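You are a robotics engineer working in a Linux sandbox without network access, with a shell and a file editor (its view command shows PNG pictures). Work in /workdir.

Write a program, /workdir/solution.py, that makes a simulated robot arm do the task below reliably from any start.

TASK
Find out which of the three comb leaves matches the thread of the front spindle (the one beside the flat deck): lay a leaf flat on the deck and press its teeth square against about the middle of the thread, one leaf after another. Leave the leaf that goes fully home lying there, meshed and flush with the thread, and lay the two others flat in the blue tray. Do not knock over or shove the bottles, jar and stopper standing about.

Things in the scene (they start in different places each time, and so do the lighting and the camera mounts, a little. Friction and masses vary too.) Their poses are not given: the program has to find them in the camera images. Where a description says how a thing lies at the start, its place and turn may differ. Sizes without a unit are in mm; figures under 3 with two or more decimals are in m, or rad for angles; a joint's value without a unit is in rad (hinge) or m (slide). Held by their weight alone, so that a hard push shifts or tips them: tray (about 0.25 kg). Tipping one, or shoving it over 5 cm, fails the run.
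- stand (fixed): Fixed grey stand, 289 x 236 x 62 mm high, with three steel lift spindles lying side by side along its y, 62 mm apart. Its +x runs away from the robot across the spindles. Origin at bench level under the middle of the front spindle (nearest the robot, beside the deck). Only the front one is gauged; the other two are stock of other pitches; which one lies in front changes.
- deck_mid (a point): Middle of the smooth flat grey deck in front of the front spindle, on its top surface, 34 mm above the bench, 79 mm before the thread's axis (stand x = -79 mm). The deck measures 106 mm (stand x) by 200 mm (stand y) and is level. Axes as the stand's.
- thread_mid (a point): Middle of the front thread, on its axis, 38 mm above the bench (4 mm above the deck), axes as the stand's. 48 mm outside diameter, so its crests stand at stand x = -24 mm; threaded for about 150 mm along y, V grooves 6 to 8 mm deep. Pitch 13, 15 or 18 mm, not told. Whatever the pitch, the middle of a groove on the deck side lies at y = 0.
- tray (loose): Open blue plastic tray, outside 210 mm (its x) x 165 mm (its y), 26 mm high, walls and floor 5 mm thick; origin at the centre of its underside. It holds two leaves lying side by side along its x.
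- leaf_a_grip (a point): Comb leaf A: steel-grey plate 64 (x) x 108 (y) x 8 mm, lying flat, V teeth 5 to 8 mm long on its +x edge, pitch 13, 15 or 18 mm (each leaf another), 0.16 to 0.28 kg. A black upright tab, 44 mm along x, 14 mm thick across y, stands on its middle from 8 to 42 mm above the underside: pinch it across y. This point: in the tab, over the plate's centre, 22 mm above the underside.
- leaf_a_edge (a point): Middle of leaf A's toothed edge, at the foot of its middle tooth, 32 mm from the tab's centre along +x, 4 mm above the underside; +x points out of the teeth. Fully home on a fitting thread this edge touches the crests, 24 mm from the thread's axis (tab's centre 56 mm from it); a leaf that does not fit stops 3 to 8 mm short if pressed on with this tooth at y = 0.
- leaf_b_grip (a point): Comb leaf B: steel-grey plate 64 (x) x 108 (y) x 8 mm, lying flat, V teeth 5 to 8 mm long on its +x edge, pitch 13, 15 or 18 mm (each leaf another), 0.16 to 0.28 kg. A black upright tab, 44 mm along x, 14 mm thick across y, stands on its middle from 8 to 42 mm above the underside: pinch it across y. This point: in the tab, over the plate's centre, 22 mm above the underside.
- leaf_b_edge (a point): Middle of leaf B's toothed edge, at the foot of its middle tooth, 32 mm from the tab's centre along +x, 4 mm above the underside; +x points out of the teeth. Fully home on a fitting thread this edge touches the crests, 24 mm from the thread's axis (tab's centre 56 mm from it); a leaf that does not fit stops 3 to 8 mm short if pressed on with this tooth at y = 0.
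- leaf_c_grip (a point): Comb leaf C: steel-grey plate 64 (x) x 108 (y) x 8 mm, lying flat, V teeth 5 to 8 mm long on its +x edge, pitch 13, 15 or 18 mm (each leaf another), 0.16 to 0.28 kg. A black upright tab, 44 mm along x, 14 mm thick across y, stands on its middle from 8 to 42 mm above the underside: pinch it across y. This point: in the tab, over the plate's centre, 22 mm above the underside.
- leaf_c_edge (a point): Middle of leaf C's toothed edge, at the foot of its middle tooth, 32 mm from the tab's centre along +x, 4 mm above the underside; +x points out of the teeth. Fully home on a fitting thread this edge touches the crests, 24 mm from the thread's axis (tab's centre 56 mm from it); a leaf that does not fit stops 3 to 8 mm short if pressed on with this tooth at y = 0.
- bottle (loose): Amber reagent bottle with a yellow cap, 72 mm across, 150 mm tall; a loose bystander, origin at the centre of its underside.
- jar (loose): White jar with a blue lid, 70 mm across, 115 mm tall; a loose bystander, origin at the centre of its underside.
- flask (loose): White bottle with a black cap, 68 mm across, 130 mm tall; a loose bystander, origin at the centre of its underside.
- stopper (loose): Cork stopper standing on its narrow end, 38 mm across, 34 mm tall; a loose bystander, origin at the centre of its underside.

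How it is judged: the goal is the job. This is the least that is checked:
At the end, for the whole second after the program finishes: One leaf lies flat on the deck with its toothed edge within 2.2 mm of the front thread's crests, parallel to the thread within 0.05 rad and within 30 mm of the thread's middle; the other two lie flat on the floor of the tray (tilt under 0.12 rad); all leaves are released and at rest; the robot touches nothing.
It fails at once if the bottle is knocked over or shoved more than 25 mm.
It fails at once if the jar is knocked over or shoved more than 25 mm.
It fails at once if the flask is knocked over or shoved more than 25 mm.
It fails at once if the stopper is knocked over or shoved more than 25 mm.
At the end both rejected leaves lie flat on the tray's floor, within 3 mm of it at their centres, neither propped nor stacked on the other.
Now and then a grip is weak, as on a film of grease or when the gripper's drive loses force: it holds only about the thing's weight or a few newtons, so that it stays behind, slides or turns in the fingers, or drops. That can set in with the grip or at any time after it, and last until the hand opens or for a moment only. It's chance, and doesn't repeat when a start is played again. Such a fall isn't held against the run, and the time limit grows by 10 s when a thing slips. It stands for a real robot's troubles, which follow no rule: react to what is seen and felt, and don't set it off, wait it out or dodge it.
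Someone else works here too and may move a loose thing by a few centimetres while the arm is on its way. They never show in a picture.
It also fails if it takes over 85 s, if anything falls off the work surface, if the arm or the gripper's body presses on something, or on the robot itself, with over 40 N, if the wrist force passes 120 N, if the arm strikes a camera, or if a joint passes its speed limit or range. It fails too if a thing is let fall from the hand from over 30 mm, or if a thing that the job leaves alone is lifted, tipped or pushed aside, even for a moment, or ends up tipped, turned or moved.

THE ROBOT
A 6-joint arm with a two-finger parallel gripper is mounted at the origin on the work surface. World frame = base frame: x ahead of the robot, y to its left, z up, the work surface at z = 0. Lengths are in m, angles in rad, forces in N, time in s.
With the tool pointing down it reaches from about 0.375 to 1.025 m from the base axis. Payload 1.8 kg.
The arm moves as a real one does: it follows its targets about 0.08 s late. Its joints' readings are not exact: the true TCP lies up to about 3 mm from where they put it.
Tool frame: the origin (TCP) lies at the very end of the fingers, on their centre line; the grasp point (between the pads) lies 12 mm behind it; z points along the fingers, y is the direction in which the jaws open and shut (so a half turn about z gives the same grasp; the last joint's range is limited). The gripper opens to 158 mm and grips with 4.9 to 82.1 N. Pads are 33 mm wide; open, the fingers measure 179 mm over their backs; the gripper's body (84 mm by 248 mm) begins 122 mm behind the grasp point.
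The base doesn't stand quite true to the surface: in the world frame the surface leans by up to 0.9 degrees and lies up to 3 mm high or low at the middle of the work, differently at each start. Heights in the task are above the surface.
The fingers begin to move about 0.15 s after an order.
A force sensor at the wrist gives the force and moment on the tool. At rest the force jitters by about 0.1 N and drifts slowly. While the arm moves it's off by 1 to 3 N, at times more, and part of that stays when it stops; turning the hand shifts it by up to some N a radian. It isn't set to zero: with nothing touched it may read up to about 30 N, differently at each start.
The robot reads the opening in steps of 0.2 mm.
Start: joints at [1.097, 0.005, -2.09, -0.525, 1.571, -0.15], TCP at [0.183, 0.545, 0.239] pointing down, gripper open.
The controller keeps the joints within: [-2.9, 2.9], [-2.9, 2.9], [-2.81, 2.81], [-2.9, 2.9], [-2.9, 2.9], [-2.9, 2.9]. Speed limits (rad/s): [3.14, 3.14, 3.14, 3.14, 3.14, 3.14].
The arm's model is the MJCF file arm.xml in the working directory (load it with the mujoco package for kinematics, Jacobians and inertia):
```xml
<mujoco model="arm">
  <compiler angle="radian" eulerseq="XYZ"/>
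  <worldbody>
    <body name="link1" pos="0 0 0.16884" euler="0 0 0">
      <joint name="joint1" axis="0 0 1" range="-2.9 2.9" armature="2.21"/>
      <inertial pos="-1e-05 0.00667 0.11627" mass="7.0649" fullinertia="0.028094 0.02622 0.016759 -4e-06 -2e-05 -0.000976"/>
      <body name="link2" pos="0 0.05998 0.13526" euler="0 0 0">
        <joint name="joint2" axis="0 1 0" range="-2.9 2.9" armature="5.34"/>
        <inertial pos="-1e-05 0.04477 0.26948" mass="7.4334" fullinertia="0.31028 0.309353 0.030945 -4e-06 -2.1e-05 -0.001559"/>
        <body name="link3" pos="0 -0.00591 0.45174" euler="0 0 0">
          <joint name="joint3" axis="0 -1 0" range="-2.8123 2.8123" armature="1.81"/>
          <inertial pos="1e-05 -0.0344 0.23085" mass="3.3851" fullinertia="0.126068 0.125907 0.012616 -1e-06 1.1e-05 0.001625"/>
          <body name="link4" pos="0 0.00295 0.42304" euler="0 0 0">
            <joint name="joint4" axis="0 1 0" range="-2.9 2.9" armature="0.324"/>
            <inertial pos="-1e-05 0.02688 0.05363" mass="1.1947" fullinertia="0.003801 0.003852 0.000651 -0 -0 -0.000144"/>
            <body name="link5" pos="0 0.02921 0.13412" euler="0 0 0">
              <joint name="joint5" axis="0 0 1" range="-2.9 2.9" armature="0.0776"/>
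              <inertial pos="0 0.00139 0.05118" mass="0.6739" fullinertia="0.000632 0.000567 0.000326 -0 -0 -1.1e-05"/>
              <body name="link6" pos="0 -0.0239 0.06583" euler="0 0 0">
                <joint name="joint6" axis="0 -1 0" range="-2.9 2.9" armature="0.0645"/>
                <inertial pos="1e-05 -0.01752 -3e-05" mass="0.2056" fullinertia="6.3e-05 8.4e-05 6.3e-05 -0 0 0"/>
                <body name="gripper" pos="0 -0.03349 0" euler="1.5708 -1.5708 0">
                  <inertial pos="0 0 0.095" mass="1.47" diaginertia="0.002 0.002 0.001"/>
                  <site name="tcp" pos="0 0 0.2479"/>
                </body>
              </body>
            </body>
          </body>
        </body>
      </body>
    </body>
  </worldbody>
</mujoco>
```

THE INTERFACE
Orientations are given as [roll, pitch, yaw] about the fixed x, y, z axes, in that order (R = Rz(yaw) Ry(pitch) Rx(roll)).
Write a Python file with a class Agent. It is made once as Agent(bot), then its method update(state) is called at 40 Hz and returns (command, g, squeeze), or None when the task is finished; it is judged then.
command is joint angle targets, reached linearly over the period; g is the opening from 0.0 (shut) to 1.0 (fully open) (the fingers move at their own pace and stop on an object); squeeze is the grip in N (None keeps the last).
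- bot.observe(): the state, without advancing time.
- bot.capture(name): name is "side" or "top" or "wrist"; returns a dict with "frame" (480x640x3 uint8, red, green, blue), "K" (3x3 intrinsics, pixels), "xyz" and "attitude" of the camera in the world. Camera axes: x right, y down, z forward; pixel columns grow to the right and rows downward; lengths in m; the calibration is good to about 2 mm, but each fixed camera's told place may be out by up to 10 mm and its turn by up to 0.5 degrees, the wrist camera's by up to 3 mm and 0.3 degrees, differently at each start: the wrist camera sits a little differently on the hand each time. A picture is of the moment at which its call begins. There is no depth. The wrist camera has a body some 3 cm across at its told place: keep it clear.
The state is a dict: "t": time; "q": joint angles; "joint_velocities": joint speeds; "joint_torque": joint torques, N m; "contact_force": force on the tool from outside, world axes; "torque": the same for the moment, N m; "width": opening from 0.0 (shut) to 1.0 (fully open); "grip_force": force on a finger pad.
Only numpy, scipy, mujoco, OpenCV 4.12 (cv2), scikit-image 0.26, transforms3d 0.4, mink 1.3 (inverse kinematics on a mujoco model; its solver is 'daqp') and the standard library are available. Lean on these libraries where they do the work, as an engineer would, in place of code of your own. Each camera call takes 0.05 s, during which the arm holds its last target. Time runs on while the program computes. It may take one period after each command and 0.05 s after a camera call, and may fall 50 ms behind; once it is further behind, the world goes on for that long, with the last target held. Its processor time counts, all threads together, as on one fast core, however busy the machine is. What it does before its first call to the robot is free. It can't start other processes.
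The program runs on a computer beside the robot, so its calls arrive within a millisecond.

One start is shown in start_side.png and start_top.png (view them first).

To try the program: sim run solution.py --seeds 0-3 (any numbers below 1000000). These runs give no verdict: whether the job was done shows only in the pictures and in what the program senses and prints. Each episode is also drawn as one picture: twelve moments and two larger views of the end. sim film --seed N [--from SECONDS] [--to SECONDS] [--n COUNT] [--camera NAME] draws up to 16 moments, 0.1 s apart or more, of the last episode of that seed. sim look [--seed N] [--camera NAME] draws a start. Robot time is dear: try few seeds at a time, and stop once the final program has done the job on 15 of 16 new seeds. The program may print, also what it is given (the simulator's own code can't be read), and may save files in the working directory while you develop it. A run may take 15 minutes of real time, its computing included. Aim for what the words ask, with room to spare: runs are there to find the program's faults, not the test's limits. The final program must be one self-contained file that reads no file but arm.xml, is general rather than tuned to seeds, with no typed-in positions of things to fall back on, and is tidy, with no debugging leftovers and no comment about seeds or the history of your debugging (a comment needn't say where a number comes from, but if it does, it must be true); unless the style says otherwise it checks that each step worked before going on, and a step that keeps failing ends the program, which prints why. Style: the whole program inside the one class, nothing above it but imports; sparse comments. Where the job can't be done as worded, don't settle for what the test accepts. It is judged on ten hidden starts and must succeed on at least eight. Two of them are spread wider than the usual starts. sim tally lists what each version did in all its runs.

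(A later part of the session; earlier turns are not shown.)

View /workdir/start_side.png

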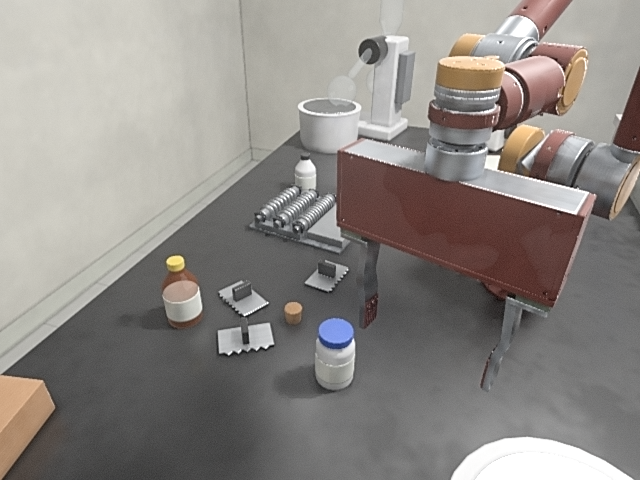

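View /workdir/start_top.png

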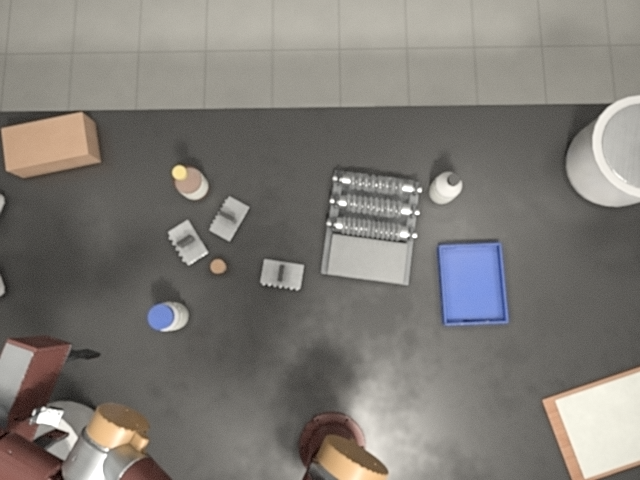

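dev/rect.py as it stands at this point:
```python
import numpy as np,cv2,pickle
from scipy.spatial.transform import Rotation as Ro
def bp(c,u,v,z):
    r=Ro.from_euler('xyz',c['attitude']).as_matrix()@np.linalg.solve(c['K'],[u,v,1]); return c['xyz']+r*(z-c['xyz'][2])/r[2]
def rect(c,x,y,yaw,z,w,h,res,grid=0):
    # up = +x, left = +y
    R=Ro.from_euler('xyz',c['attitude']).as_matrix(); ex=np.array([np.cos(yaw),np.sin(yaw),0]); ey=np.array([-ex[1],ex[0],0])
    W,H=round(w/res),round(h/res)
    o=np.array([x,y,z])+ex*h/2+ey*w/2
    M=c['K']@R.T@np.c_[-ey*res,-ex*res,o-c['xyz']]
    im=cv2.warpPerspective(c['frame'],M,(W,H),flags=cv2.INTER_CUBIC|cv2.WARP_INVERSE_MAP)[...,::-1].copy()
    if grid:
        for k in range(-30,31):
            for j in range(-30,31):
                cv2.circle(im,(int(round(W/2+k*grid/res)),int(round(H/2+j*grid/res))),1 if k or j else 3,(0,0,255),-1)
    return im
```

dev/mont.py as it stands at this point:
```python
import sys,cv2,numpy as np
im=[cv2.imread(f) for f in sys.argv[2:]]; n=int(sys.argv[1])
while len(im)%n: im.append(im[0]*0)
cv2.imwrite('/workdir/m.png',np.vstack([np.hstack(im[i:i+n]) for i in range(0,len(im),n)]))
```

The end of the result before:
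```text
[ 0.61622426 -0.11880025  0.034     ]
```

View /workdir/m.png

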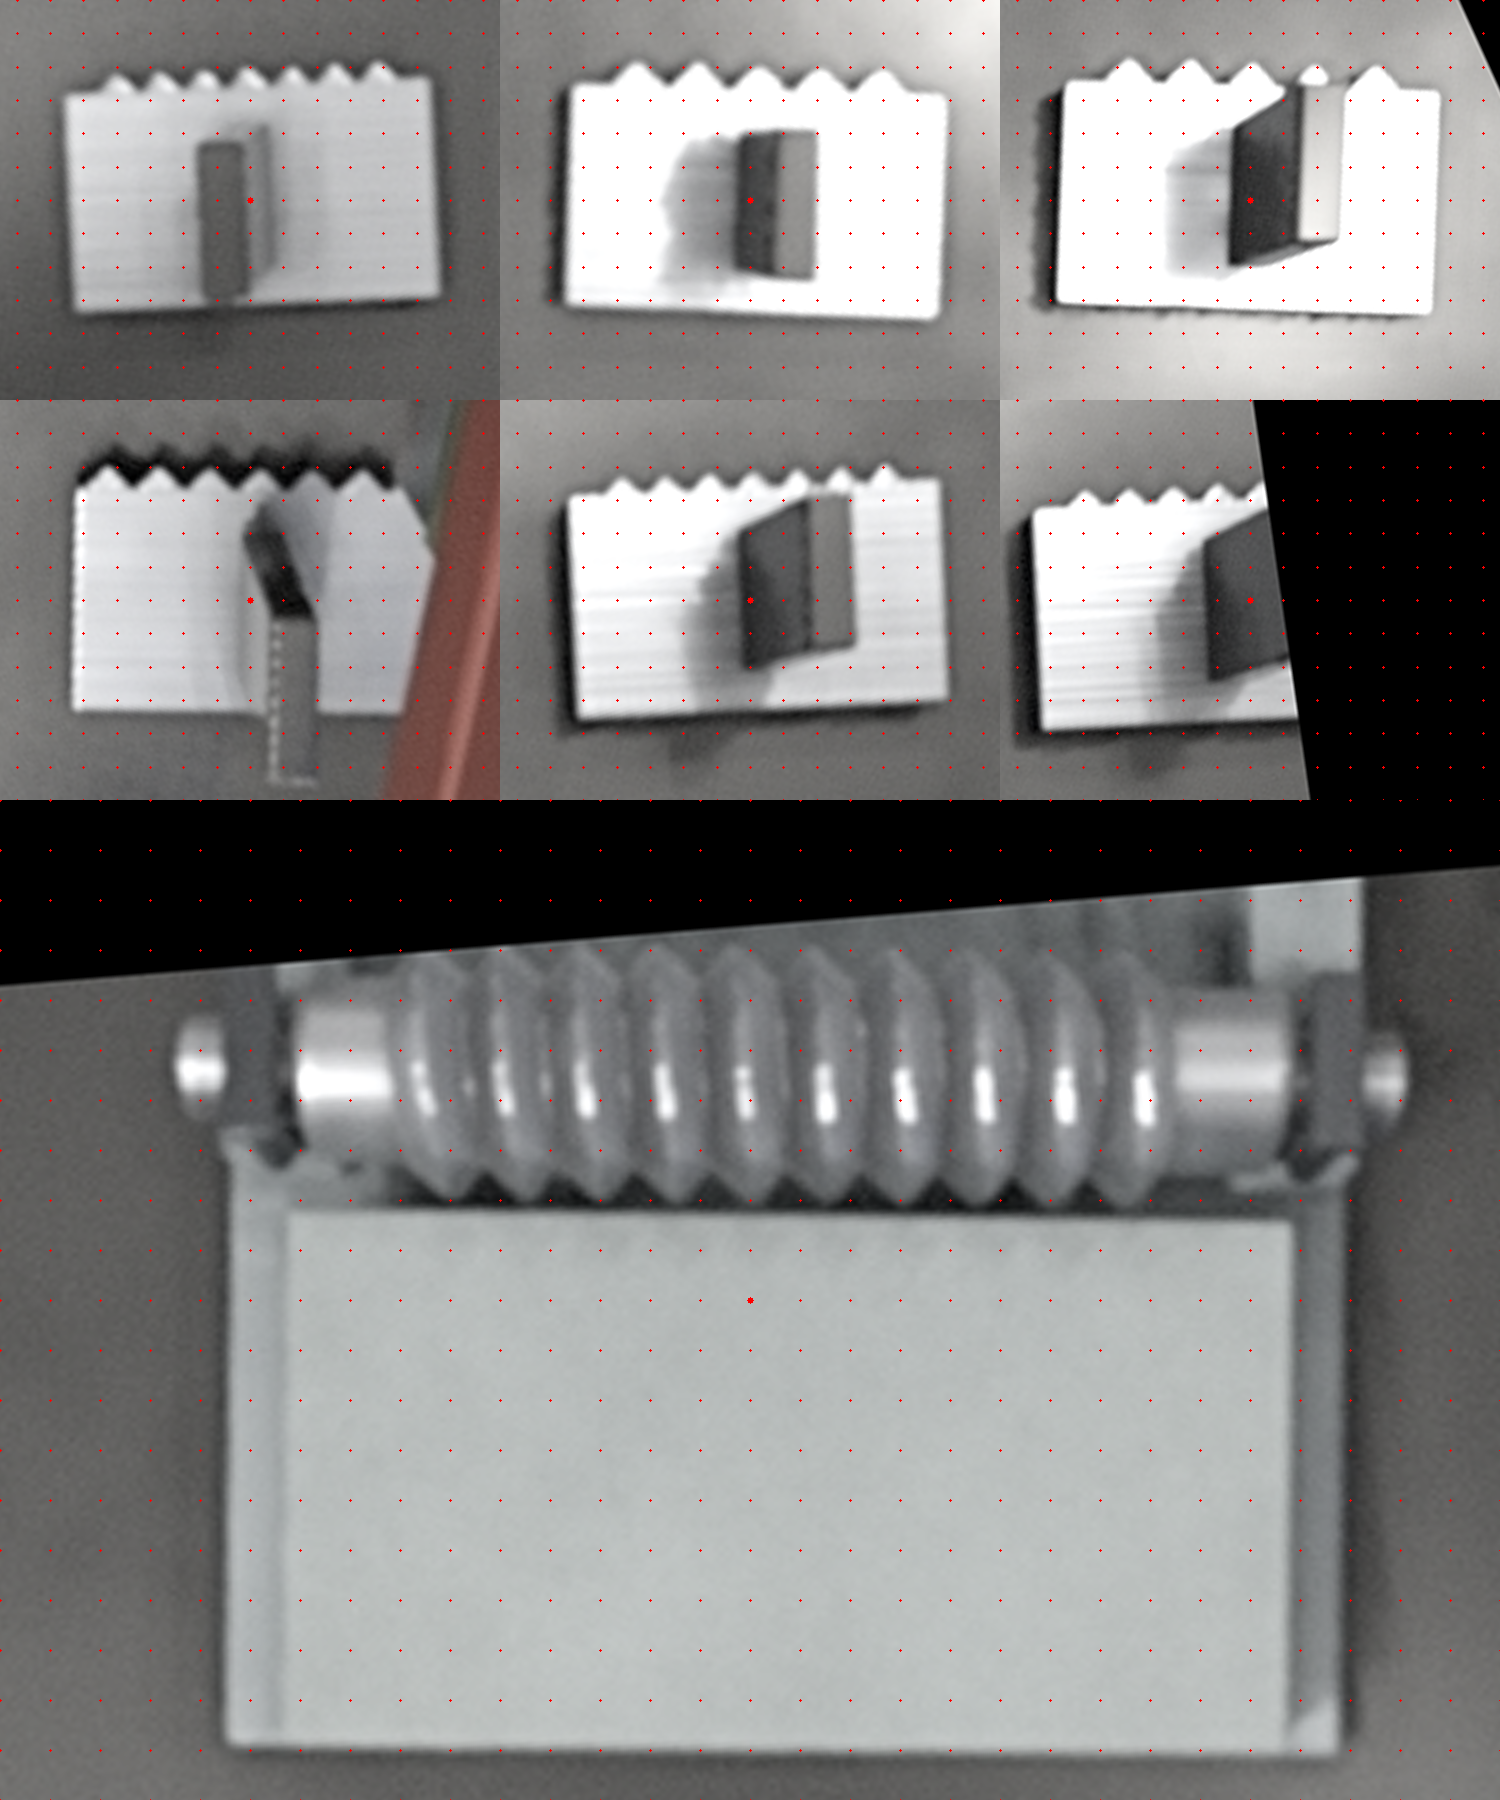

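```bash
cd /workdir; cat dev/base.py > dev/e2.py; cat >> dev/e2.py <<'E'
class Agent(Base):
    name='e2'
    def guard(s,d,v,F,maxd):
        f0=s.st['contact_force'].copy(); d=np.array(d)
        for i in range(int(maxd/v*40)):
            s.pose[:3]+=d*v/40; s.q=s.ik(s.pose); yield
            if -(s.st['contact_force']-f0)@d>F: break
        print('guard',s.st['t'],s.pose,s.fk(s.st['q'])[0],s.st['contact_force']-f0)
    def run(s):
        ya=-.187; ex=np.array([np.cos(ya),np.sin(ya),0]); ey=np.array([-ex[1],ex[0],0])
        O=np.array([.6462,-.1188,0])+.043*ex-.008*ey
        s.g=.3
        yield from s.move([.35,.35,.22,0],1.5)
        for n,(x,y,yaw) in [('B',(.3445,.332,-.36)),('A',(.5605,.165,2.76))]:
            yield from s.move([x,y,.07,yaw],1.5 if n=='B' else 2.4); yield from s.wait(.4); s.snap(n+'hover')
            yield from s.move([x,y,.018,yaw],.8); yield from s.wait(.3); s.snap(n+'low')
            s.g=0; s.sq=60
            yield from s.wait(.8); s.snap(n+'grip')
            yield from s.move([x,y,.075,yaw],.7); yield from s.wait(.3); s.snap(n+'lift')
            P=O-.075*ex
            yield from s.move([P[0],P[1],.075,ya],2.2); yield from s.wait(.4); s.snap(n+'over')
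            yield from s.move([P[0],P[1],.062,ya],.4); yield from s.wait(.2)
            yield from s.guard([0,0,-1],.012,5,.02); yield from s.wait(.5); s.snap(n+'down')
            yield from s.move(s.pose+[0,0,.001,0],.2); yield from s.wait(.3)
            yield from s.guard(ex,.012,12,.03); yield from s.wait(1); s.snap(n+'press')
            if n=='B':
                s.g=.3; yield from s.wait(.6); s.snap(n+'rel')
                s.g=0; yield from s.wait(.6)
                yield from s.move(s.pose-np.r_[.02*ex,0]+[0,0,.001,0],.5)
                yield from s.move(s.pose+[0,0,.03,0],.5)
                yield from s.move([.53,-.375,.085,.07],1.4); yield from s.wait(.4); s.snap(n+'tray')
                yield from s.move([.53,-.375,.035,.07],.7); yield from s.wait(.2)
                yield from s.guard([0,0,-1],.012,5,.02); s.snap(n+'traydown')
                s.g=.3; yield from s.wait(.6)
                yield from s.move(s.pose+[0,0,.08,0],.7); yield from s.wait(.3); s.snap(n+'trayup')
E
python - <<'E'
import sys; sys.path.insert(0,'dev')
from rect import *
p,L=pickle.load(open('data/e1.pkl','rb'))
C=np.array([bp(p['t10'],u,v,.026) for u,v in [(216,22),(428,3),(436,264),(251,281)]]);print(C,C.mean(0))
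E
```

```text
[[ 0.59741028 -0.29154802  0.026     ]
 [ 0.61064796 -0.45482408  0.026     ]
 [ 0.40438375 -0.47337227  0.026     ]
 [ 0.38874144 -0.30979673  0.026     ]] [ 0.50029586 -0.38238528  0.026     ]
```

```bash
cd /workdir; sed -i 's/\.53,-\.375/.548,-.378/g' dev/e2.py; sim run dev/e2.py --seeds 0; python dev/mont.py 3 data/e2_{Bhover,Blow,Blift,Bover,Bpress,Brel,Btray,Btraydown,Btrayup,Ahover,Alift,Apress}.png
```

View /workdir/m.png

```text
seed 0: ran (38.32 s, 0.14 s of it while the program computed)
  peaks (forces smoothed over 0.04 s; joint_speed as a share of its limit): {'wrist_N': 30.24, 'joint_speed': 0.67}
  printed:
    guard 11.1 [ 0.61327058 -0.12071135  0.0458     -0.187     ] [ 0.61462158 -0.1211684   0.04787864] [-0.98592087  0.39390525  5.55181203]
    guard 13.45 [ 0.62859861 -0.12361157  0.0468     -0.187     ] [ 0.62666438 -0.12390153  0.04773478] [-12.1637064    6.85837649  15.68816405]
    guard 21.15 [ 0.548  -0.378   0.0152  0.07  ] [ 0.54814542 -0.37783185  0.01599362] [ 0.61915893 -0.04425083  0.33815514]
    guard 33.2 [ 0.61327058 -0.12071135  0.0476     -0.187     ] [ 0.61463624 -0.12098242  0.04966914] [-1.19966475  0.16002773  5.92770244]
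    guard 35.825 [ 0.63184108 -0.12422508  0.0486     -0.187     ] [ 0.629366   -0.12561549  0.04920838] [-11.86411105   3.74393179  12.77158597]
seed 0 drawn, picture: /workdir/pics/film_4_0.png
1 run
```

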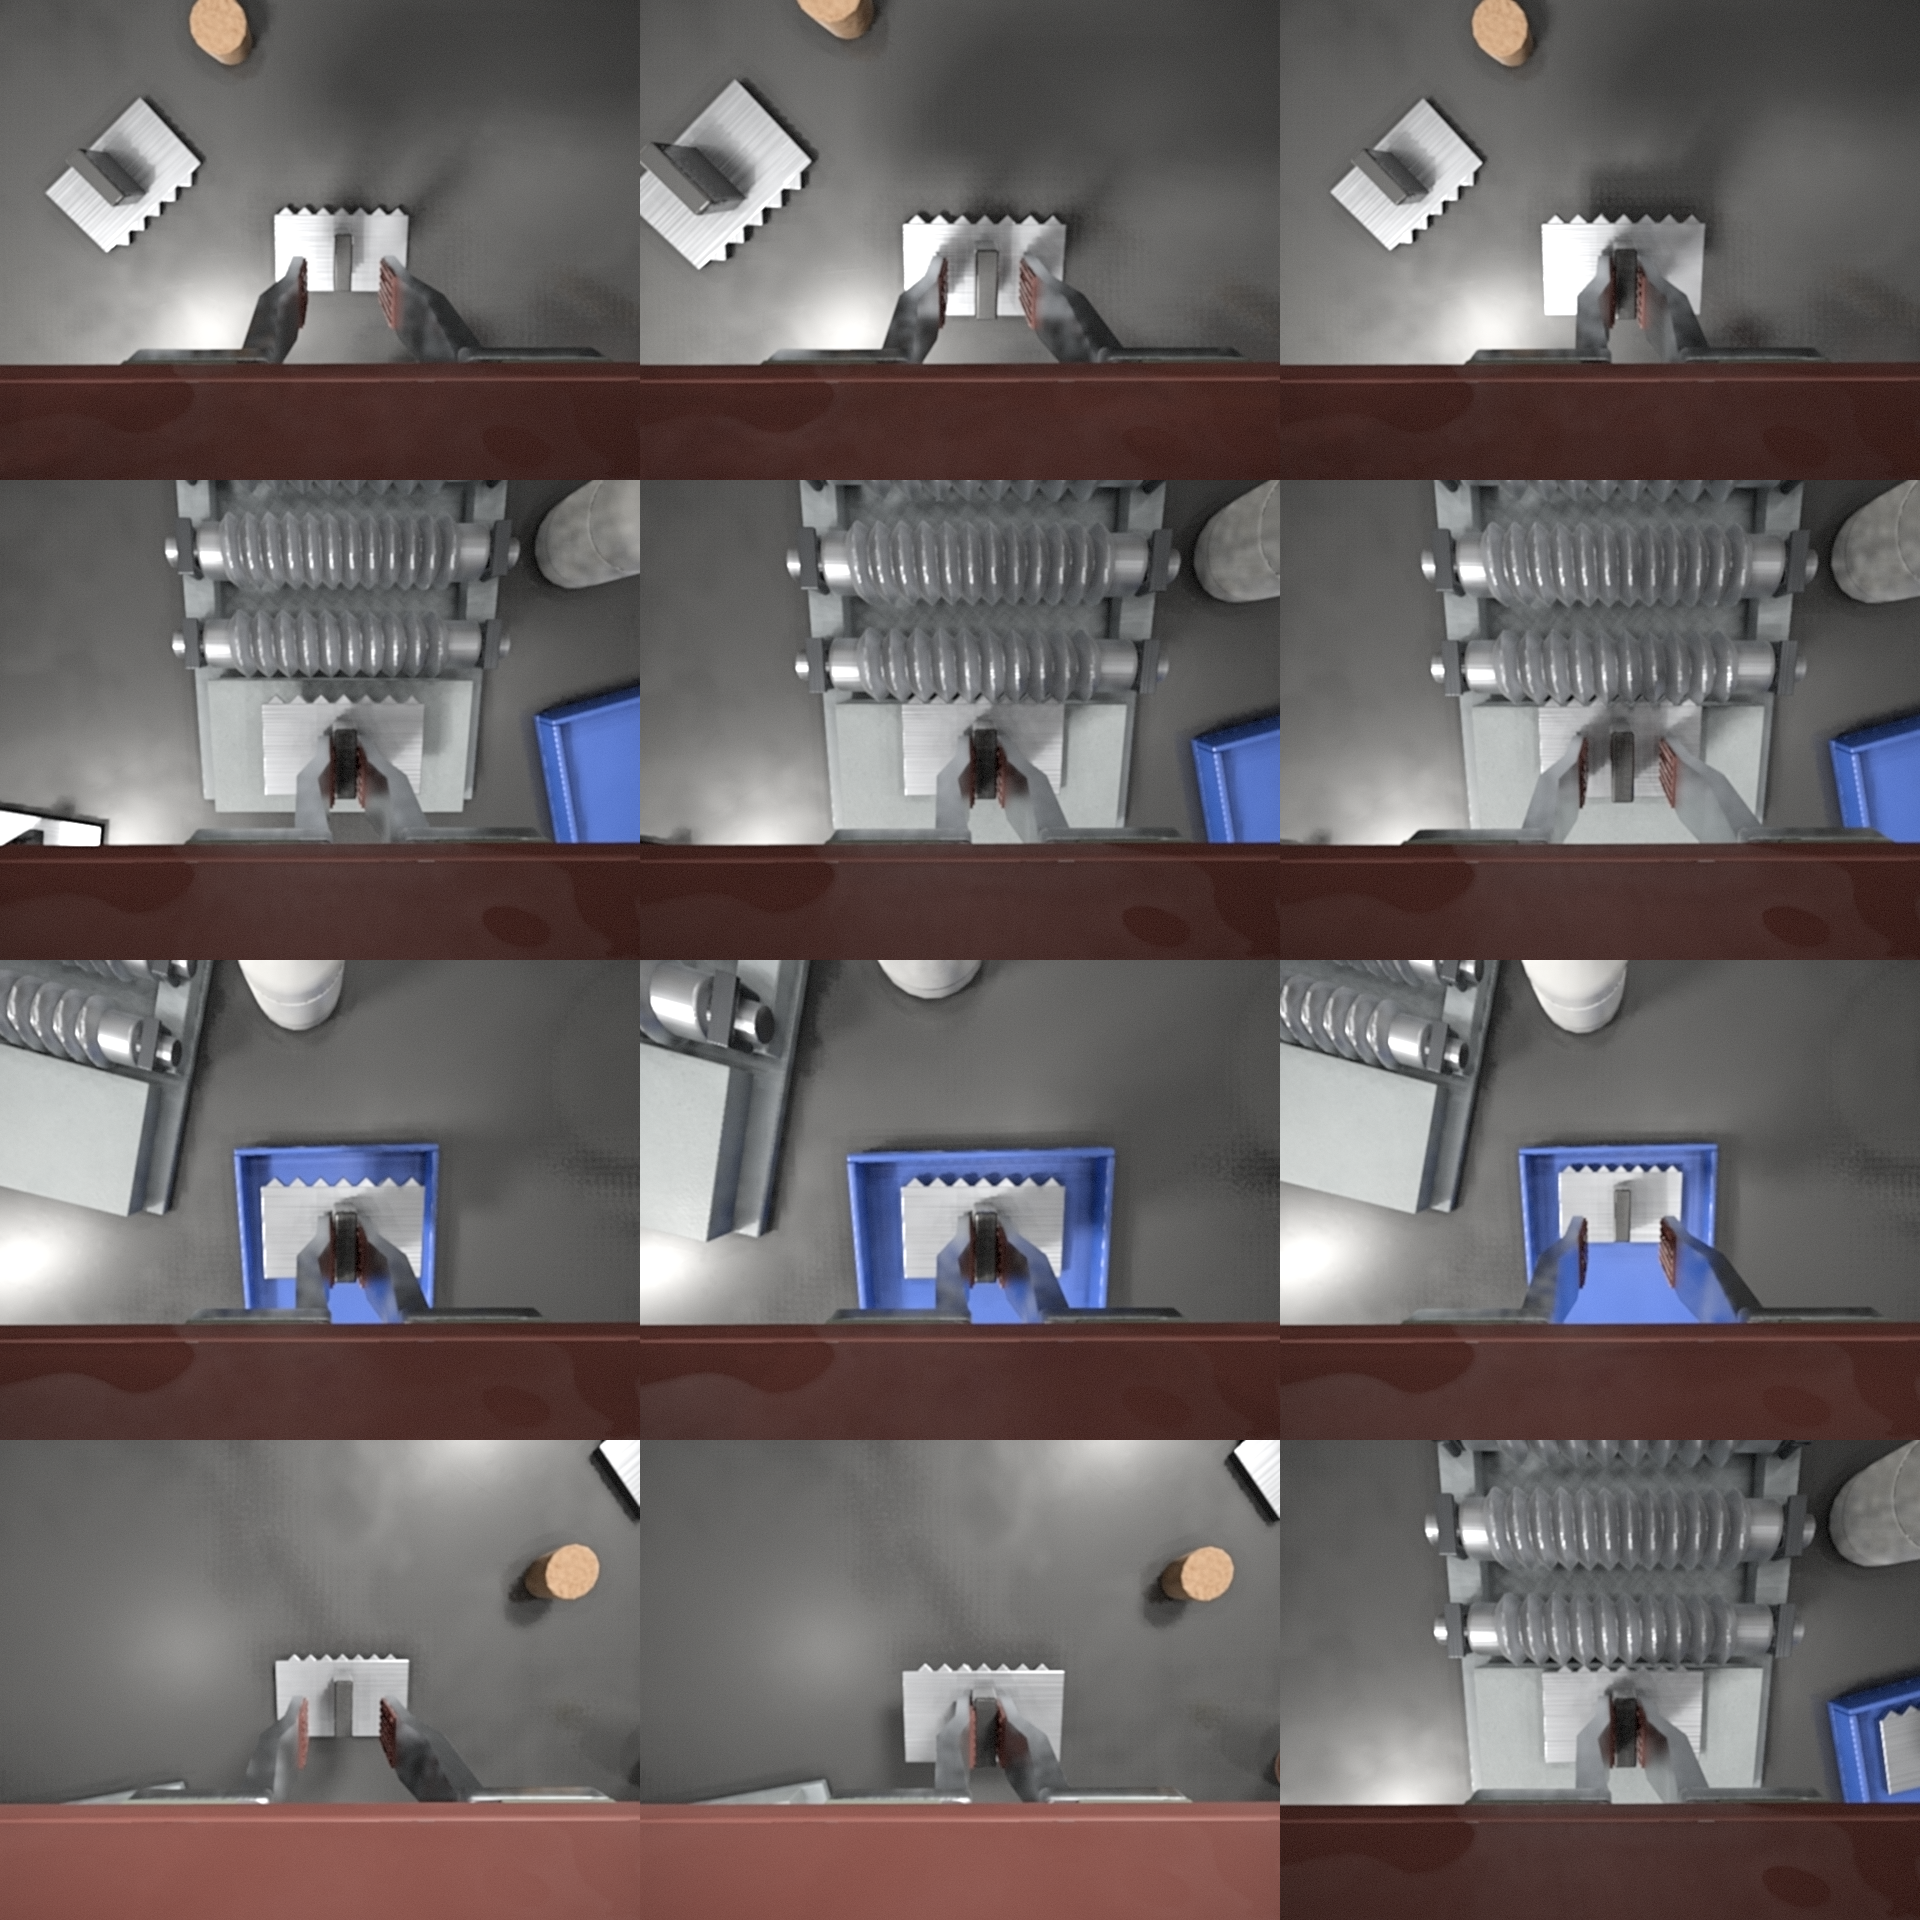

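```bash
cd /workdir; python - <<'E'
import sys; sys.path.insert(0,'dev')
from rect import *
np.set_printoptions(precision=2,suppress=True,linewidth=200)
p,L=pickle.load(open('data/e2.pkl','rb'))
o=[cv2.resize(p[k]['frame'][150:370,170:510,::-1],None,fx=2.8,fy=2.8,interpolation=cv2.INTER_CUBIC) for k in ['Bdown','Bpress','Brel','Apress']]
cv2.imwrite('m.png',np.vstack([np.hstack(o[:2]),np.hstack(o[2:])]))
for a,b,k in [(3.8,6.2,4),(10.6,15.6,3),(35,37,3)]:
  print()
  for r in L[(L[:,0]>a)&(L[:,0]<b)][::k]: print('%.2f'%r[0],r[1:4]*1e3,(r[5:8]-r[1:4])*1e3,r[8:11],r[11:14],'%.1f %.1f'%(r[14]*158,r[15]))
E
```

View /workdir/m.png

```text

3.83 [344.5  332.    47.04] [0.66 0.48 8.62] [ 3.02  3.27 -6.39] [ 0.01 -0.05  0.  ] 47.5 0.0
3.92 [344.5  332.    35.07] [0.32 0.27 8.4 ] [ 2.2   3.89 -7.16] [ 0.06 -0.05  0.01] 47.5 0.0
4.03 [344.5  332.    25.24] [-0.13 -0.06  6.01] [ 2.29  4.22 -7.29] [ 0.06 -0.05 -0.  ] 47.5 0.0
4.12 [344.5  332.    19.55] [-0.53 -0.39  2.35] [ 2.66  2.9  -7.85] [ 0.04 -0.07 -0.01] 47.5 0.0
4.22 [344.5  332.    18.02] [-0.58 -0.42 -0.46] [ 2.73  3.27 -7.6 ] [ 0.04 -0.05  0.  ] 47.5 0.0
4.33 [344.5 332.   18. ] [ 0.08  0.09 -0.35] [ 2.36  3.5  -7.09] [ 0.02 -0.03  0.01] 47.5 0.0
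4.42 [344.5 332.   18. ] [ 0.16  0.04 -0.36] [ 2.38  3.34 -7.33] [ 0.   -0.06  0.  ] 47.5 0.0
4.53 [344.5 332.   18. ] [ 0.32  0.27 -0.19] [ 2.74  3.99 -6.77] [ 0.05 -0.06 -0.  ] 47.5 0.0
4.67 [344.5 332.   18. ] [-0.16 -0.1  -0.47] [ 2.38  3.43 -7.13] [ 0.03 -0.04  0.01] 47.5 0.0
4.78 [344.5 332.   18. ] [-0.3  -0.14 -0.54] [ 2.35  3.35 -6.92] [ 0.04 -0.04  0.  ] 45.2 0.0
4.88 [344.5 332.   18. ] [-0.29 -0.16 -0.54] [ 2.5   3.39 -7.05] [ 0.05 -0.06 -0.01] 21.9 0.0
4.97 [344.5 332.   18. ] [-0.21 -0.01 -0.47] [ 2.64  3.5  -6.76] [ 0.19 -0.18 -0.02] 13.8 59.9
5.08 [344.5 332.   18. ] [-0.21 -0.01 -0.46] [ 2.61  3.46 -6.82] [ 0.14 -0.09 -0.02] 13.8 59.9
5.17 [344.5 332.   18. ] [-0.21  0.   -0.45] [ 2.45  3.55 -6.9 ] [ 0.16 -0.11 -0.01] 13.8 59.9
5.28 [344.5 332.   18. ] [-0.21 -0.   -0.45] [ 2.51  3.56 -6.81] [ 0.15 -0.12  0.  ] 13.8 59.9
5.38 [344.5 332.   18. ] [-0.21 -0.   -0.45] [ 2.59  3.78 -6.81] [ 0.15 -0.12 -0.01] 13.8 59.9
5.53 [344.5  332.    18.59] [-0.38 -0.14 -0.98] [ 2.41  3.41 -8.46] [ 0.08 -0.07  0.01] 13.8 59.9
5.62 [344.5 332.   23.9] [-0.09 -0.15 -4.53] [ 2.34  3.78 -9.81] [ 0.05 -0.05 -0.  ] 13.8 59.9
5.72 [344.5  332.    35.39] [-1.44 -1.05 -9.59] [ 3.21  2.95 -9.41] [ 0.03 -0.05 -0.  ] 13.8 59.9
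5.83 [344.5 332.   50.3] [ -3.46  -2.29 -12.69] [ 2.58  2.89 -9.19] [ 0.01 -0.02  0.01] 13.8 59.9
5.92 [344.5  332.    64.02] [ -3.62  -2.26 -11.23] [ 2.92  3.5  -7.73] [ 0.04 -0.02 -0.02] 13.8 59.9
6.03 [344.5  332.    72.56] [-2.49 -1.46 -6.06] [ 2.6   4.11 -7.07] [ 0.08 -0.04  0.01] 13.8 59.9
6.12 [344.5  332.    74.98] [-2.13 -1.24 -1.38] [ 2.36  3.64 -7.69] [ 0.03 -0.01 -0.01] 13.8 59.9

10.62 [ 613.27 -120.71   51.5 ] [-0.02 -0.33  0.81] [ 2.64  3.59 -8.52] [ 0.05 -0.02 -0.02] 13.8 59.9
10.70 [ 613.27 -120.71   50.6 ] [-0.01 -0.28  0.8 ] [ 2.97  3.7  -8.45] [ 0.07 -0.04 -0.  ] 13.8 59.9
10.78 [ 613.27 -120.71   49.7 ] [-0.02 -0.31  0.8 ] [ 2.44  3.61 -8.5 ] [ 0.05 -0.04  0.  ] 13.8 59.9
10.85 [ 613.27 -120.71   48.8 ] [-0.02 -0.3   0.8 ] [ 2.4   3.67 -8.72] [ 0.05 -0.04  0.01] 13.8 59.9
10.93 [ 613.27 -120.71   47.9 ] [-0.02 -0.3   0.8 ] [ 2.54  3.63 -8.88] [ 0.05 -0.05 -0.01] 13.8 59.9
11.00 [ 613.27 -120.71   47.  ] [ 0.05 -0.33  0.87] [ 1.61  3.44 -5.86] [0.19 0.28 0.03] 13.8 59.9
11.07 [ 613.27 -120.71   46.1 ] [ 1.07 -0.48  1.8 ] [ 1.79  3.69 -4.4 ] [0.24 0.22 0.05] 13.8 59.9
11.15 [ 613.27 -120.71   45.8 ] [ 1.92 -0.62  2.09] [ 1.33  3.91 -1.03] [0.44 0.41 0.01] 13.8 59.9
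11.22 [ 613.27 -120.71   45.8 ] [ 2.2  -0.67  2.1 ] [ 1.59  3.92 -0.21] [0.46 0.38 0.01] 13.8 59.9
11.30 [ 613.27 -120.71   45.8 ] [ 2.22 -0.67  2.1 ] [ 1.51  3.88 -0.29] [0.44 0.38 0.01] 13.8 59.9
11.38 [ 613.27 -120.71   45.8 ] [ 2.22 -0.67  2.1 ] [ 1.33  3.68 -0.52] [0.46 0.42 0.04] 13.8 59.9
11.45 [ 613.27 -120.71   45.8 ] [ 2.22 -0.67  2.1 ] [ 1.21  4.05 -0.31] [0.45 0.42 0.02] 13.8 59.9
11.53 [ 613.27 -120.71   45.8 ] [ 2.22 -0.67  2.1 ] [ 1.39  3.83 -0.34] [0.45 0.41 0.01] 13.8 59.9
11.60 [ 613.27 -120.71   45.8 ] [ 2.22 -0.67  2.1 ] [ 1.23  3.94 -0.35] [0.45 0.41 0.02] 13.8 59.9
11.72 [ 613.27 -120.71   46.08] [ 2.22 -0.67  1.82] [ 1.28  3.94 -0.23] [0.46 0.42 0.02] 13.8 59.9
11.80 [ 613.27 -120.71   46.7 ] [ 2.21 -0.67  1.2 ] [ 1.57  4.01 -0.19] [0.46 0.43 0.02] 13.8 59.9
11.88 [ 613.27 -120.71   46.8 ] [ 2.21 -0.67  1.1 ] [ 1.34  3.81 -0.38] [0.45 0.4  0.02] 13.8 59.9
11.95 [ 613.27 -120.71   46.8 ] [ 2.22 -0.67  1.1 ] [ 1.41  3.89 -0.55] [0.45 0.42 0.02] 13.8 59.9
12.03 [ 613.27 -120.71   46.8 ] [ 2.22 -0.67  1.1 ] [ 1.24  3.86 -0.46] [0.46 0.41 0.03] 13.8 59.9
12.10 [ 613.27 -120.71   46.8 ] [ 2.21 -0.67  1.1 ] [ 1.32  3.79 -0.49] [0.46 0.42 0.03] 13.8 59.9
12.18 [ 613.57 -120.77   46.8 ] [ 1.92 -0.62  1.1 ] [ 1.36  3.77 -0.3 ] [0.45 0.41 0.01] 13.8 59.9
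12.25 [ 614.45 -120.93   46.8 ] [ 1.04 -0.45  1.1 ] [ 1.52  4.   -0.34] [0.45 0.43 0.02] 13.8 59.9
12.32 [ 615.33 -121.1    46.8 ] [ 0.15 -0.28  1.1 ] [ 1.32  4.   -0.36] [0.44 0.42 0.03] 13.8 59.9
12.40 [ 616.22 -121.27   46.8 ] [-0.49 -0.18  1.08] [0.41 4.24 1.65] [0.54 0.61 0.01] 13.8 59.9
12.47 [ 617.1  -121.44   46.8 ] [-0.47 -0.3   1.11] [1.08 4.31 0.9 ] [0.51 0.49 0.01] 13.8 59.9
12.55 [ 617.99 -121.6    46.8 ] [-0.4  -0.46  1.13] [1.46 4.27 0.21] [0.48 0.45 0.01] 13.8 59.9
12.62 [ 618.87 -121.77   46.8 ] [-0.29 -0.63  1.15] [ 1.53  4.19 -0.6 ] [0.49 0.42 0.03] 13.8 59.9
12.70 [ 619.76 -121.94   46.8 ] [-0.23 -0.78  1.16] [ 1.53  4.1  -0.42] [0.48 0.44 0.02] 13.8 59.9
12.78 [ 620.64 -122.11   46.8 ] [-0.28 -0.9   1.15] [ 1.44  4.34 -0.67] [0.48 0.41 0.  ] 13.8 59.9
12.85 [ 621.52 -122.27   46.8 ] [-0.3  -1.03  1.15] [ 1.36  4.2  -0.36] [0.49 0.41 0.02] 13.8 59.9
12.93 [ 622.41 -122.44   46.8 ] [-0.32 -1.16  1.15] [ 1.52  3.99 -0.45] [0.49 0.44 0.03] 13.8 59.9
13.00 [ 623.29 -122.61   46.8 ] [-0.35 -1.3   1.15] [ 1.68  3.87 -0.38] [0.48 0.39 0.03] 13.8 59.9
13.07 [ 624.18 -122.77   46.8 ] [-0.37 -1.43  1.15] [ 1.85  4.14 -0.47] [0.5  0.41 0.03] 13.8 59.9
13.15 [ 625.06 -122.94   46.8 ] [-0.39 -1.55  1.15] [ 1.82  3.98 -0.31] [0.49 0.42 0.03] 13.8 59.9
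13.22 [ 625.95 -123.11   46.8 ] [-0.55 -1.56  1.1 ] [-0.99  4.83  3.  ] [0.82 1.2  0.04] 13.8 59.9
13.30 [ 626.83 -123.28   46.8 ] [-1.   -1.16  1.04] [-3.71  6.41  6.25] [1.2  2.12 0.06] 13.8 59.9
13.38 [ 627.71 -123.44   46.8 ] [-1.48 -0.74  0.98] [-7.18  8.65 10.89] [1.71 3.19 0.08] 13.8 59.9
13.45 [ 628.6  -123.61   46.8 ] [-1.93 -0.29  0.93] [-10.76  10.82  15.37] [2.19 4.18 0.08] 13.8 59.9
13.53 [ 628.6  -123.61   46.8 ] [-1.57 -0.04  0.92] [-12.9   12.18  18.2 ] [2.54 4.87 0.08] 13.8 59.9
13.60 [ 628.6  -123.61   46.8 ] [-1.55 -0.02  0.92] [-13.01  12.23  18.01] [2.55 4.81 0.07] 13.8 59.9
13.68 [ 628.6  -123.61   46.8 ] [-1.55 -0.02  0.92] [-12.87  12.34  17.88] [2.53 4.8  0.08] 13.8 59.9
13.75 [ 628.6  -123.61   46.8 ] [-1.55 -0.02  0.92] [-13.12  12.27  17.96] [2.54 4.82 0.09] 13.8 59.9
13.82 [ 628.6  -123.61   46.8 ] [-1.55 -0.02  0.92] [-12.8   12.28  18.02] [2.53 4.82 0.09] 13.8 59.9
13.90 [ 628.6  -123.61   46.8 ] [-1.55 -0.02  0.92] [-12.87  12.18  17.99] [2.52 4.82 0.08] 13.8 59.9
13.97 [ 628.6  -123.61   46.8 ] [-1.55 -0.02  0.92] [-13.07  12.26  18.07] [2.53 4.82 0.08] 13.8 59.9
14.05 [ 628.6  -123.61   46.8 ] [-1.55 -0.02  0.91] [-13.01  12.36  17.86] [2.53 4.82 0.1 ] 13.8 59.9
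14.12 [ 628.6  -123.61   46.8 ] [-1.55 -0.02  0.92] [-12.88  12.27  17.82] [2.52 4.8  0.08] 13.8 59.9
14.20 [ 628.6  -123.61   46.8 ] [-1.55 -0.02  0.92] [-12.73  12.37  17.89] [2.54 4.83 0.09] 13.8 59.9
14.28 [ 628.6  -123.61   46.8 ] [-1.55 -0.02  0.92] [-12.79  12.23  17.96] [2.53 4.83 0.09] 13.8 59.9
14.35 [ 628.6  -123.61   46.8 ] [-1.55 -0.02  0.92] [-12.92  12.18  18.05] [2.53 4.82 0.09] 13.8 59.9
14.43 [ 628.6  -123.61   46.8 ] [-1.55 -0.02  0.92] [-12.81  12.26  17.8 ] [2.53 4.84 0.09] 13.8 59.9
14.55 [ 628.6  -123.61   46.8 ] [-1.55 -0.02  0.92] [-12.94  12.3   17.99] [2.52 4.8  0.09] 13.8 59.9
14.62 [ 628.6  -123.61   46.8 ] [-1.55 -0.02  0.91] [-12.84  12.12  17.74] [2.54 4.83 0.08] 13.8 59.9
14.70 [ 628.6  -123.61   46.8 ] [-1.57 -2.04 -0.2 ] [ 3.94  2.77 -8.16] [-0.1  -0.14 -0.01] 20.2 0.0
14.78 [ 628.6  -123.61   46.8 ] [-2.91 -2.98 -1.46] [ 1.41  1.98 -7.11] [-0.13  0.11 -0.01] 38.4 0.0
14.85 [ 628.6  -123.61   46.8 ] [-1.46 -1.27 -0.83] [ 2.74  5.34 -6.75] [ 0.25 -0.07  0.  ] 45.5 0.0
14.93 [ 628.6  -123.61   46.8 ] [-1.28 -3.55 -0.53] [ 2.77  1.85 -7.21] [-0.12 -0.06 -0.02] 47.0 0.0
15.00 [ 628.6  -123.61   46.8 ] [-0.75 -1.92 -0.33] [ 2.5   4.45 -7.03] [ 0.16 -0.09 -0.01] 47.3 0.0
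15.07 [ 628.6  -123.61   46.8 ] [-0.64 -1.88 -0.3 ] [ 2.42  3.52 -6.77] [ 0.02 -0.06 -0.01] 47.5 0.0
15.20 [ 628.6  -123.61   46.8 ] [-0.31 -0.91 -0.19] [ 2.42  3.69 -6.76] [ 0.08 -0.06 -0.01] 47.5 0.0
15.28 [ 628.6  -123.61   46.8 ] [-0.25 -0.72 -0.2 ] [ 2.54  3.43 -6.81] [ 0.04 -0.06 -0.01] 47.5 0.0
15.35 [ 628.6  -123.61   46.8 ] [-0.2  -0.42 -0.21] [ 2.47  3.33 -6.77] [ 0.05 -0.05 -0.  ] 41.0 0.0
15.43 [ 628.6  -123.61   46.8 ] [-0.13 -0.21 -0.19] [ 2.66  3.46 -6.75] [ 0.04 -0.07 -0.01] 21.9 0.0
15.50 [ 628.6  -123.61   46.8 ] [ 0.01 -0.02 -0.07] [ 2.13  3.43 -6.33] [ 0.19  0.08 -0.01] 13.8 60.0
15.57 [ 628.6  -123.61   46.8 ] [ 0.03  0.   -0.08] [ 2.03  3.37 -5.86] [0.18 0.01 0.01] 13.8 60.0

35.02 [ 622.41 -122.44   48.6 ] [-0.33 -0.71  1.06] [ 1.61  4.41 -0.76] [0.68 0.48 0.04] 13.8 60.0
35.10 [ 623.29 -122.61   48.6 ] [-0.36 -0.84  1.06] [ 1.74  4.22 -0.33] [0.68 0.47 0.04] 13.8 60.0
35.17 [ 624.18 -122.77   48.6 ] [-0.38 -0.97  1.06] [ 1.52  4.04 -0.59] [0.66 0.49 0.04] 13.8 60.0
35.25 [ 625.06 -122.94   48.6 ] [-0.4  -1.1   1.06] [1.11 4.09 0.03] [0.67 0.47 0.04] 13.8 60.0
35.33 [ 625.95 -123.11   48.6 ] [-0.42 -1.22  1.05] [ 1.22  4.13 -0.22] [0.66 0.49 0.03] 13.8 60.0
35.40 [ 626.83 -123.28   48.6 ] [-0.44 -1.35  1.06] [ 1.31  4.09 -0.51] [0.66 0.47 0.06] 13.8 60.0
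35.48 [ 627.71 -123.44   48.6 ] [-0.47 -1.48  1.05] [ 0.86  4.23 -0.46] [0.68 0.46 0.05] 13.8 60.0
35.55 [ 628.6  -123.61   48.6 ] [-0.49 -1.61  1.05] [ 1.3   4.03 -0.13] [0.67 0.49 0.05] 13.8 60.0
35.62 [ 629.48 -123.78   48.6 ] [-0.81 -1.61  0.94] [-1.11  4.61  3.19] [0.97 1.3  0.14] 13.8 60.1
35.70 [ 630.37 -123.95   48.6 ] [-1.43 -1.51  0.81] [-5.37  5.62  7.39] [1.36 2.47 0.23] 13.8 60.1
35.77 [ 631.25 -124.11   48.6 ] [-2.1  -1.42  0.72] [-9.06  6.98 11.92] [1.76 3.72 0.34] 13.8 60.2
35.85 [ 631.84 -124.23   48.6 ] [-2.4  -1.42  0.55] [-12.07   8.03  15.44] [2.01 4.62 0.39] 13.8 60.1
35.92 [ 631.84 -124.23   48.6 ] [-2.29 -1.47  0.51] [-13.62   8.39  16.34] [2.04 4.89 0.45] 13.8 60.1
36.00 [ 631.84 -124.23   48.6 ] [-2.29 -1.47  0.51] [-13.45   8.34  16.56] [2.02 4.84 0.44] 13.8 60.1
36.08 [ 631.84 -124.23   48.6 ] [-2.29 -1.47  0.51] [-13.42   8.35  16.25] [2.04 4.86 0.45] 13.8 60.1
36.15 [ 631.84 -124.23   48.6 ] [-2.29 -1.47  0.51] [-13.6    8.35  16.44] [2.03 4.85 0.44] 13.8 60.1
36.23 [ 631.84 -124.23   48.6 ] [-2.29 -1.47  0.51] [-13.28   8.5   16.46] [2.04 4.87 0.45] 13.8 60.1
36.30 [ 631.84 -124.23   48.6 ] [-2.29 -1.47  0.51] [-13.44   8.54  16.39] [2.04 4.85 0.44] 13.8 60.1
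36.38 [ 631.84 -124.23   48.6 ] [-2.29 -1.47  0.51] [-13.3    8.34  16.65] [2.03 4.84 0.44] 13.8 60.1
36.45 [ 631.84 -124.23   48.6 ] [-2.29 -1.47  0.51] [-13.34   8.33  16.39] [2.03 4.85 0.44] 13.8 60.1
36.52 [ 631.84 -124.23   48.6 ] [-2.28 -1.47  0.52] [-13.46   8.41  16.41] [2.03 4.85 0.45] 13.8 60.1
36.60 [ 631.84 -124.23   48.6 ] [-2.29 -1.47  0.51] [-13.29   8.48  16.38] [2.03 4.83 0.43] 13.8 60.1
36.67 [ 631.84 -124.23   48.6 ] [-2.29 -1.47  0.51] [-13.2   8.4  16.5] [2.04 4.85 0.44] 13.8 60.1
36.75 [ 631.84 -124.23   48.6 ] [-2.29 -1.47  0.51] [-13.51   8.24  16.42] [2.03 4.84 0.44] 13.8 60.1
36.83 [ 631.84 -124.23   48.6 ] [-2.29 -1.47  0.51] [-13.23   8.6   16.42] [2.02 4.84 0.44] 13.8 60.1
```

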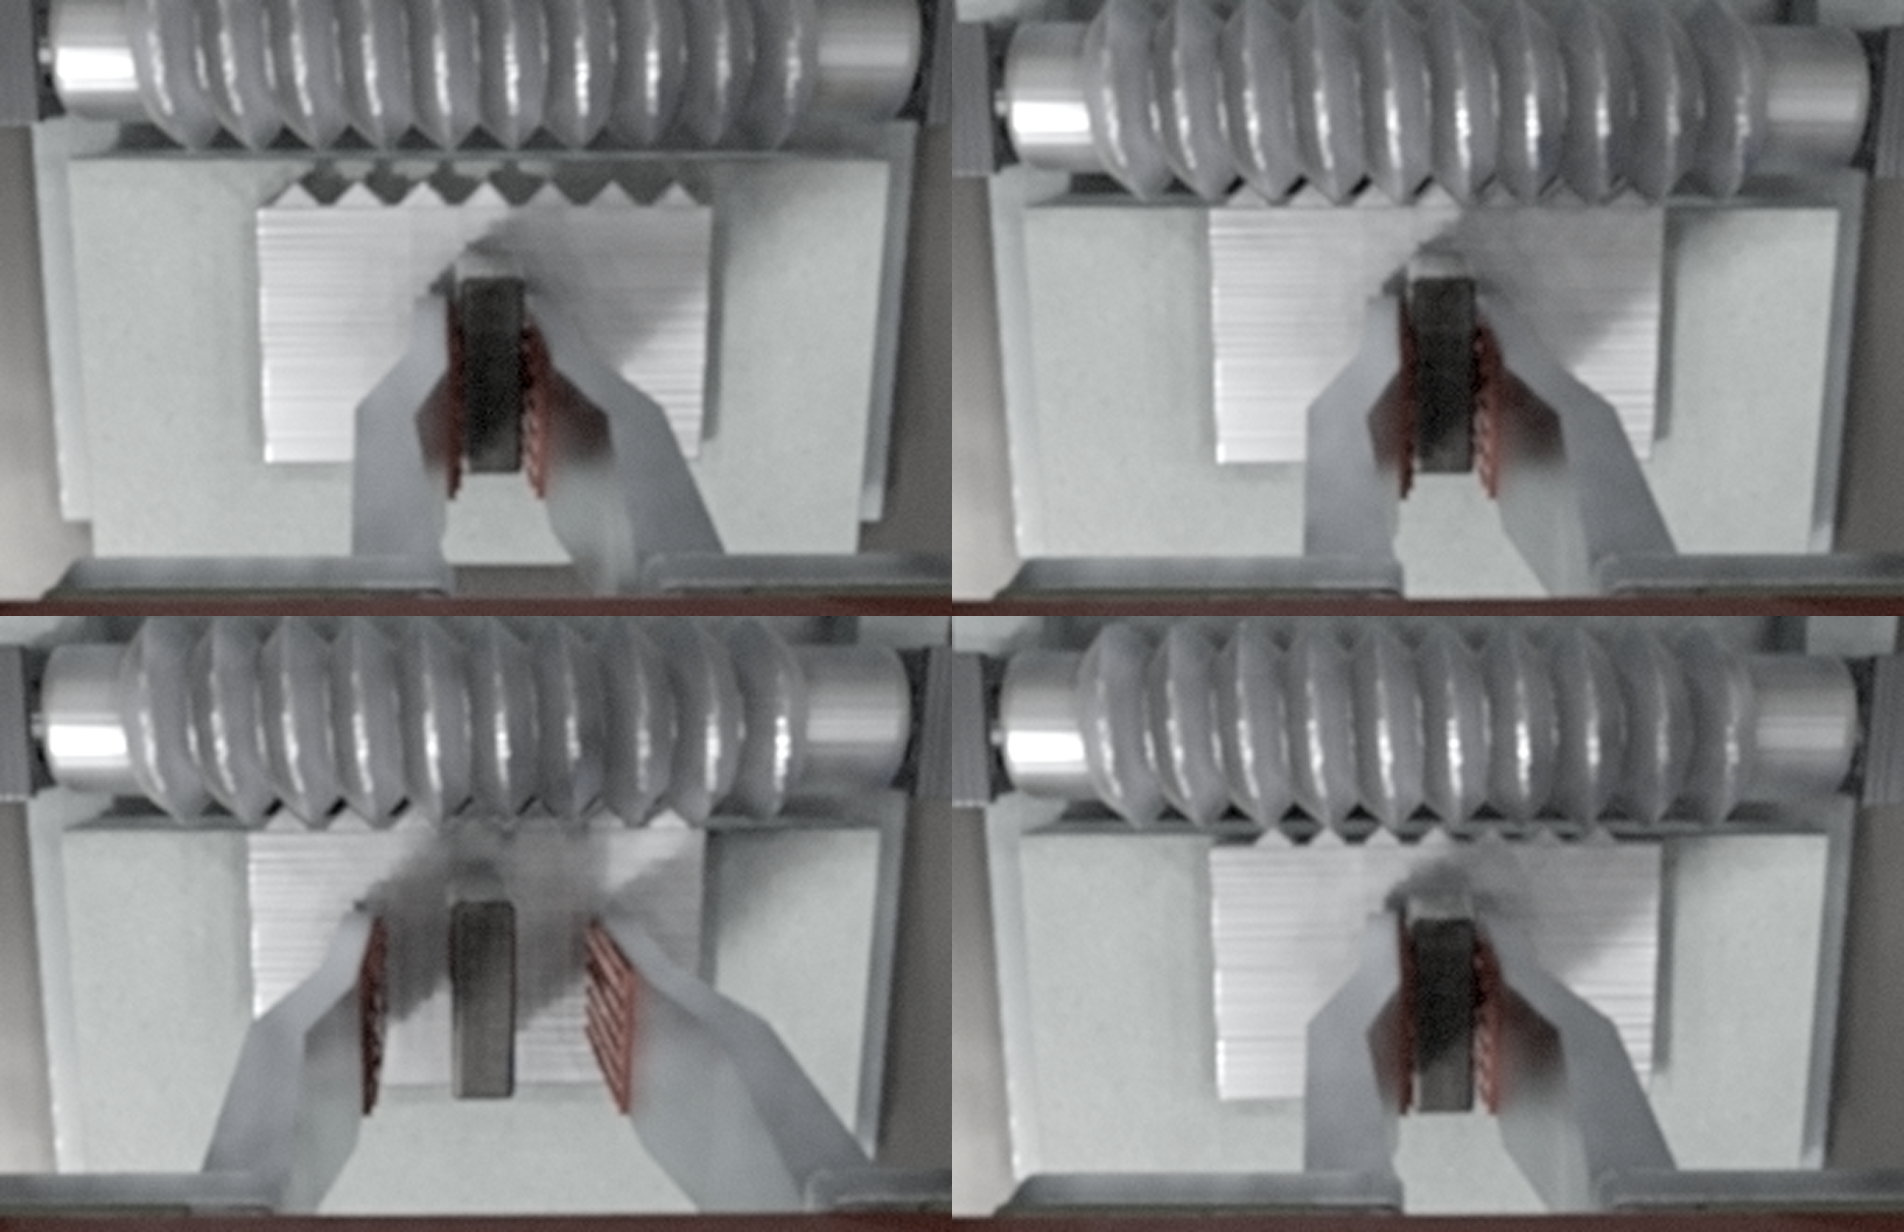

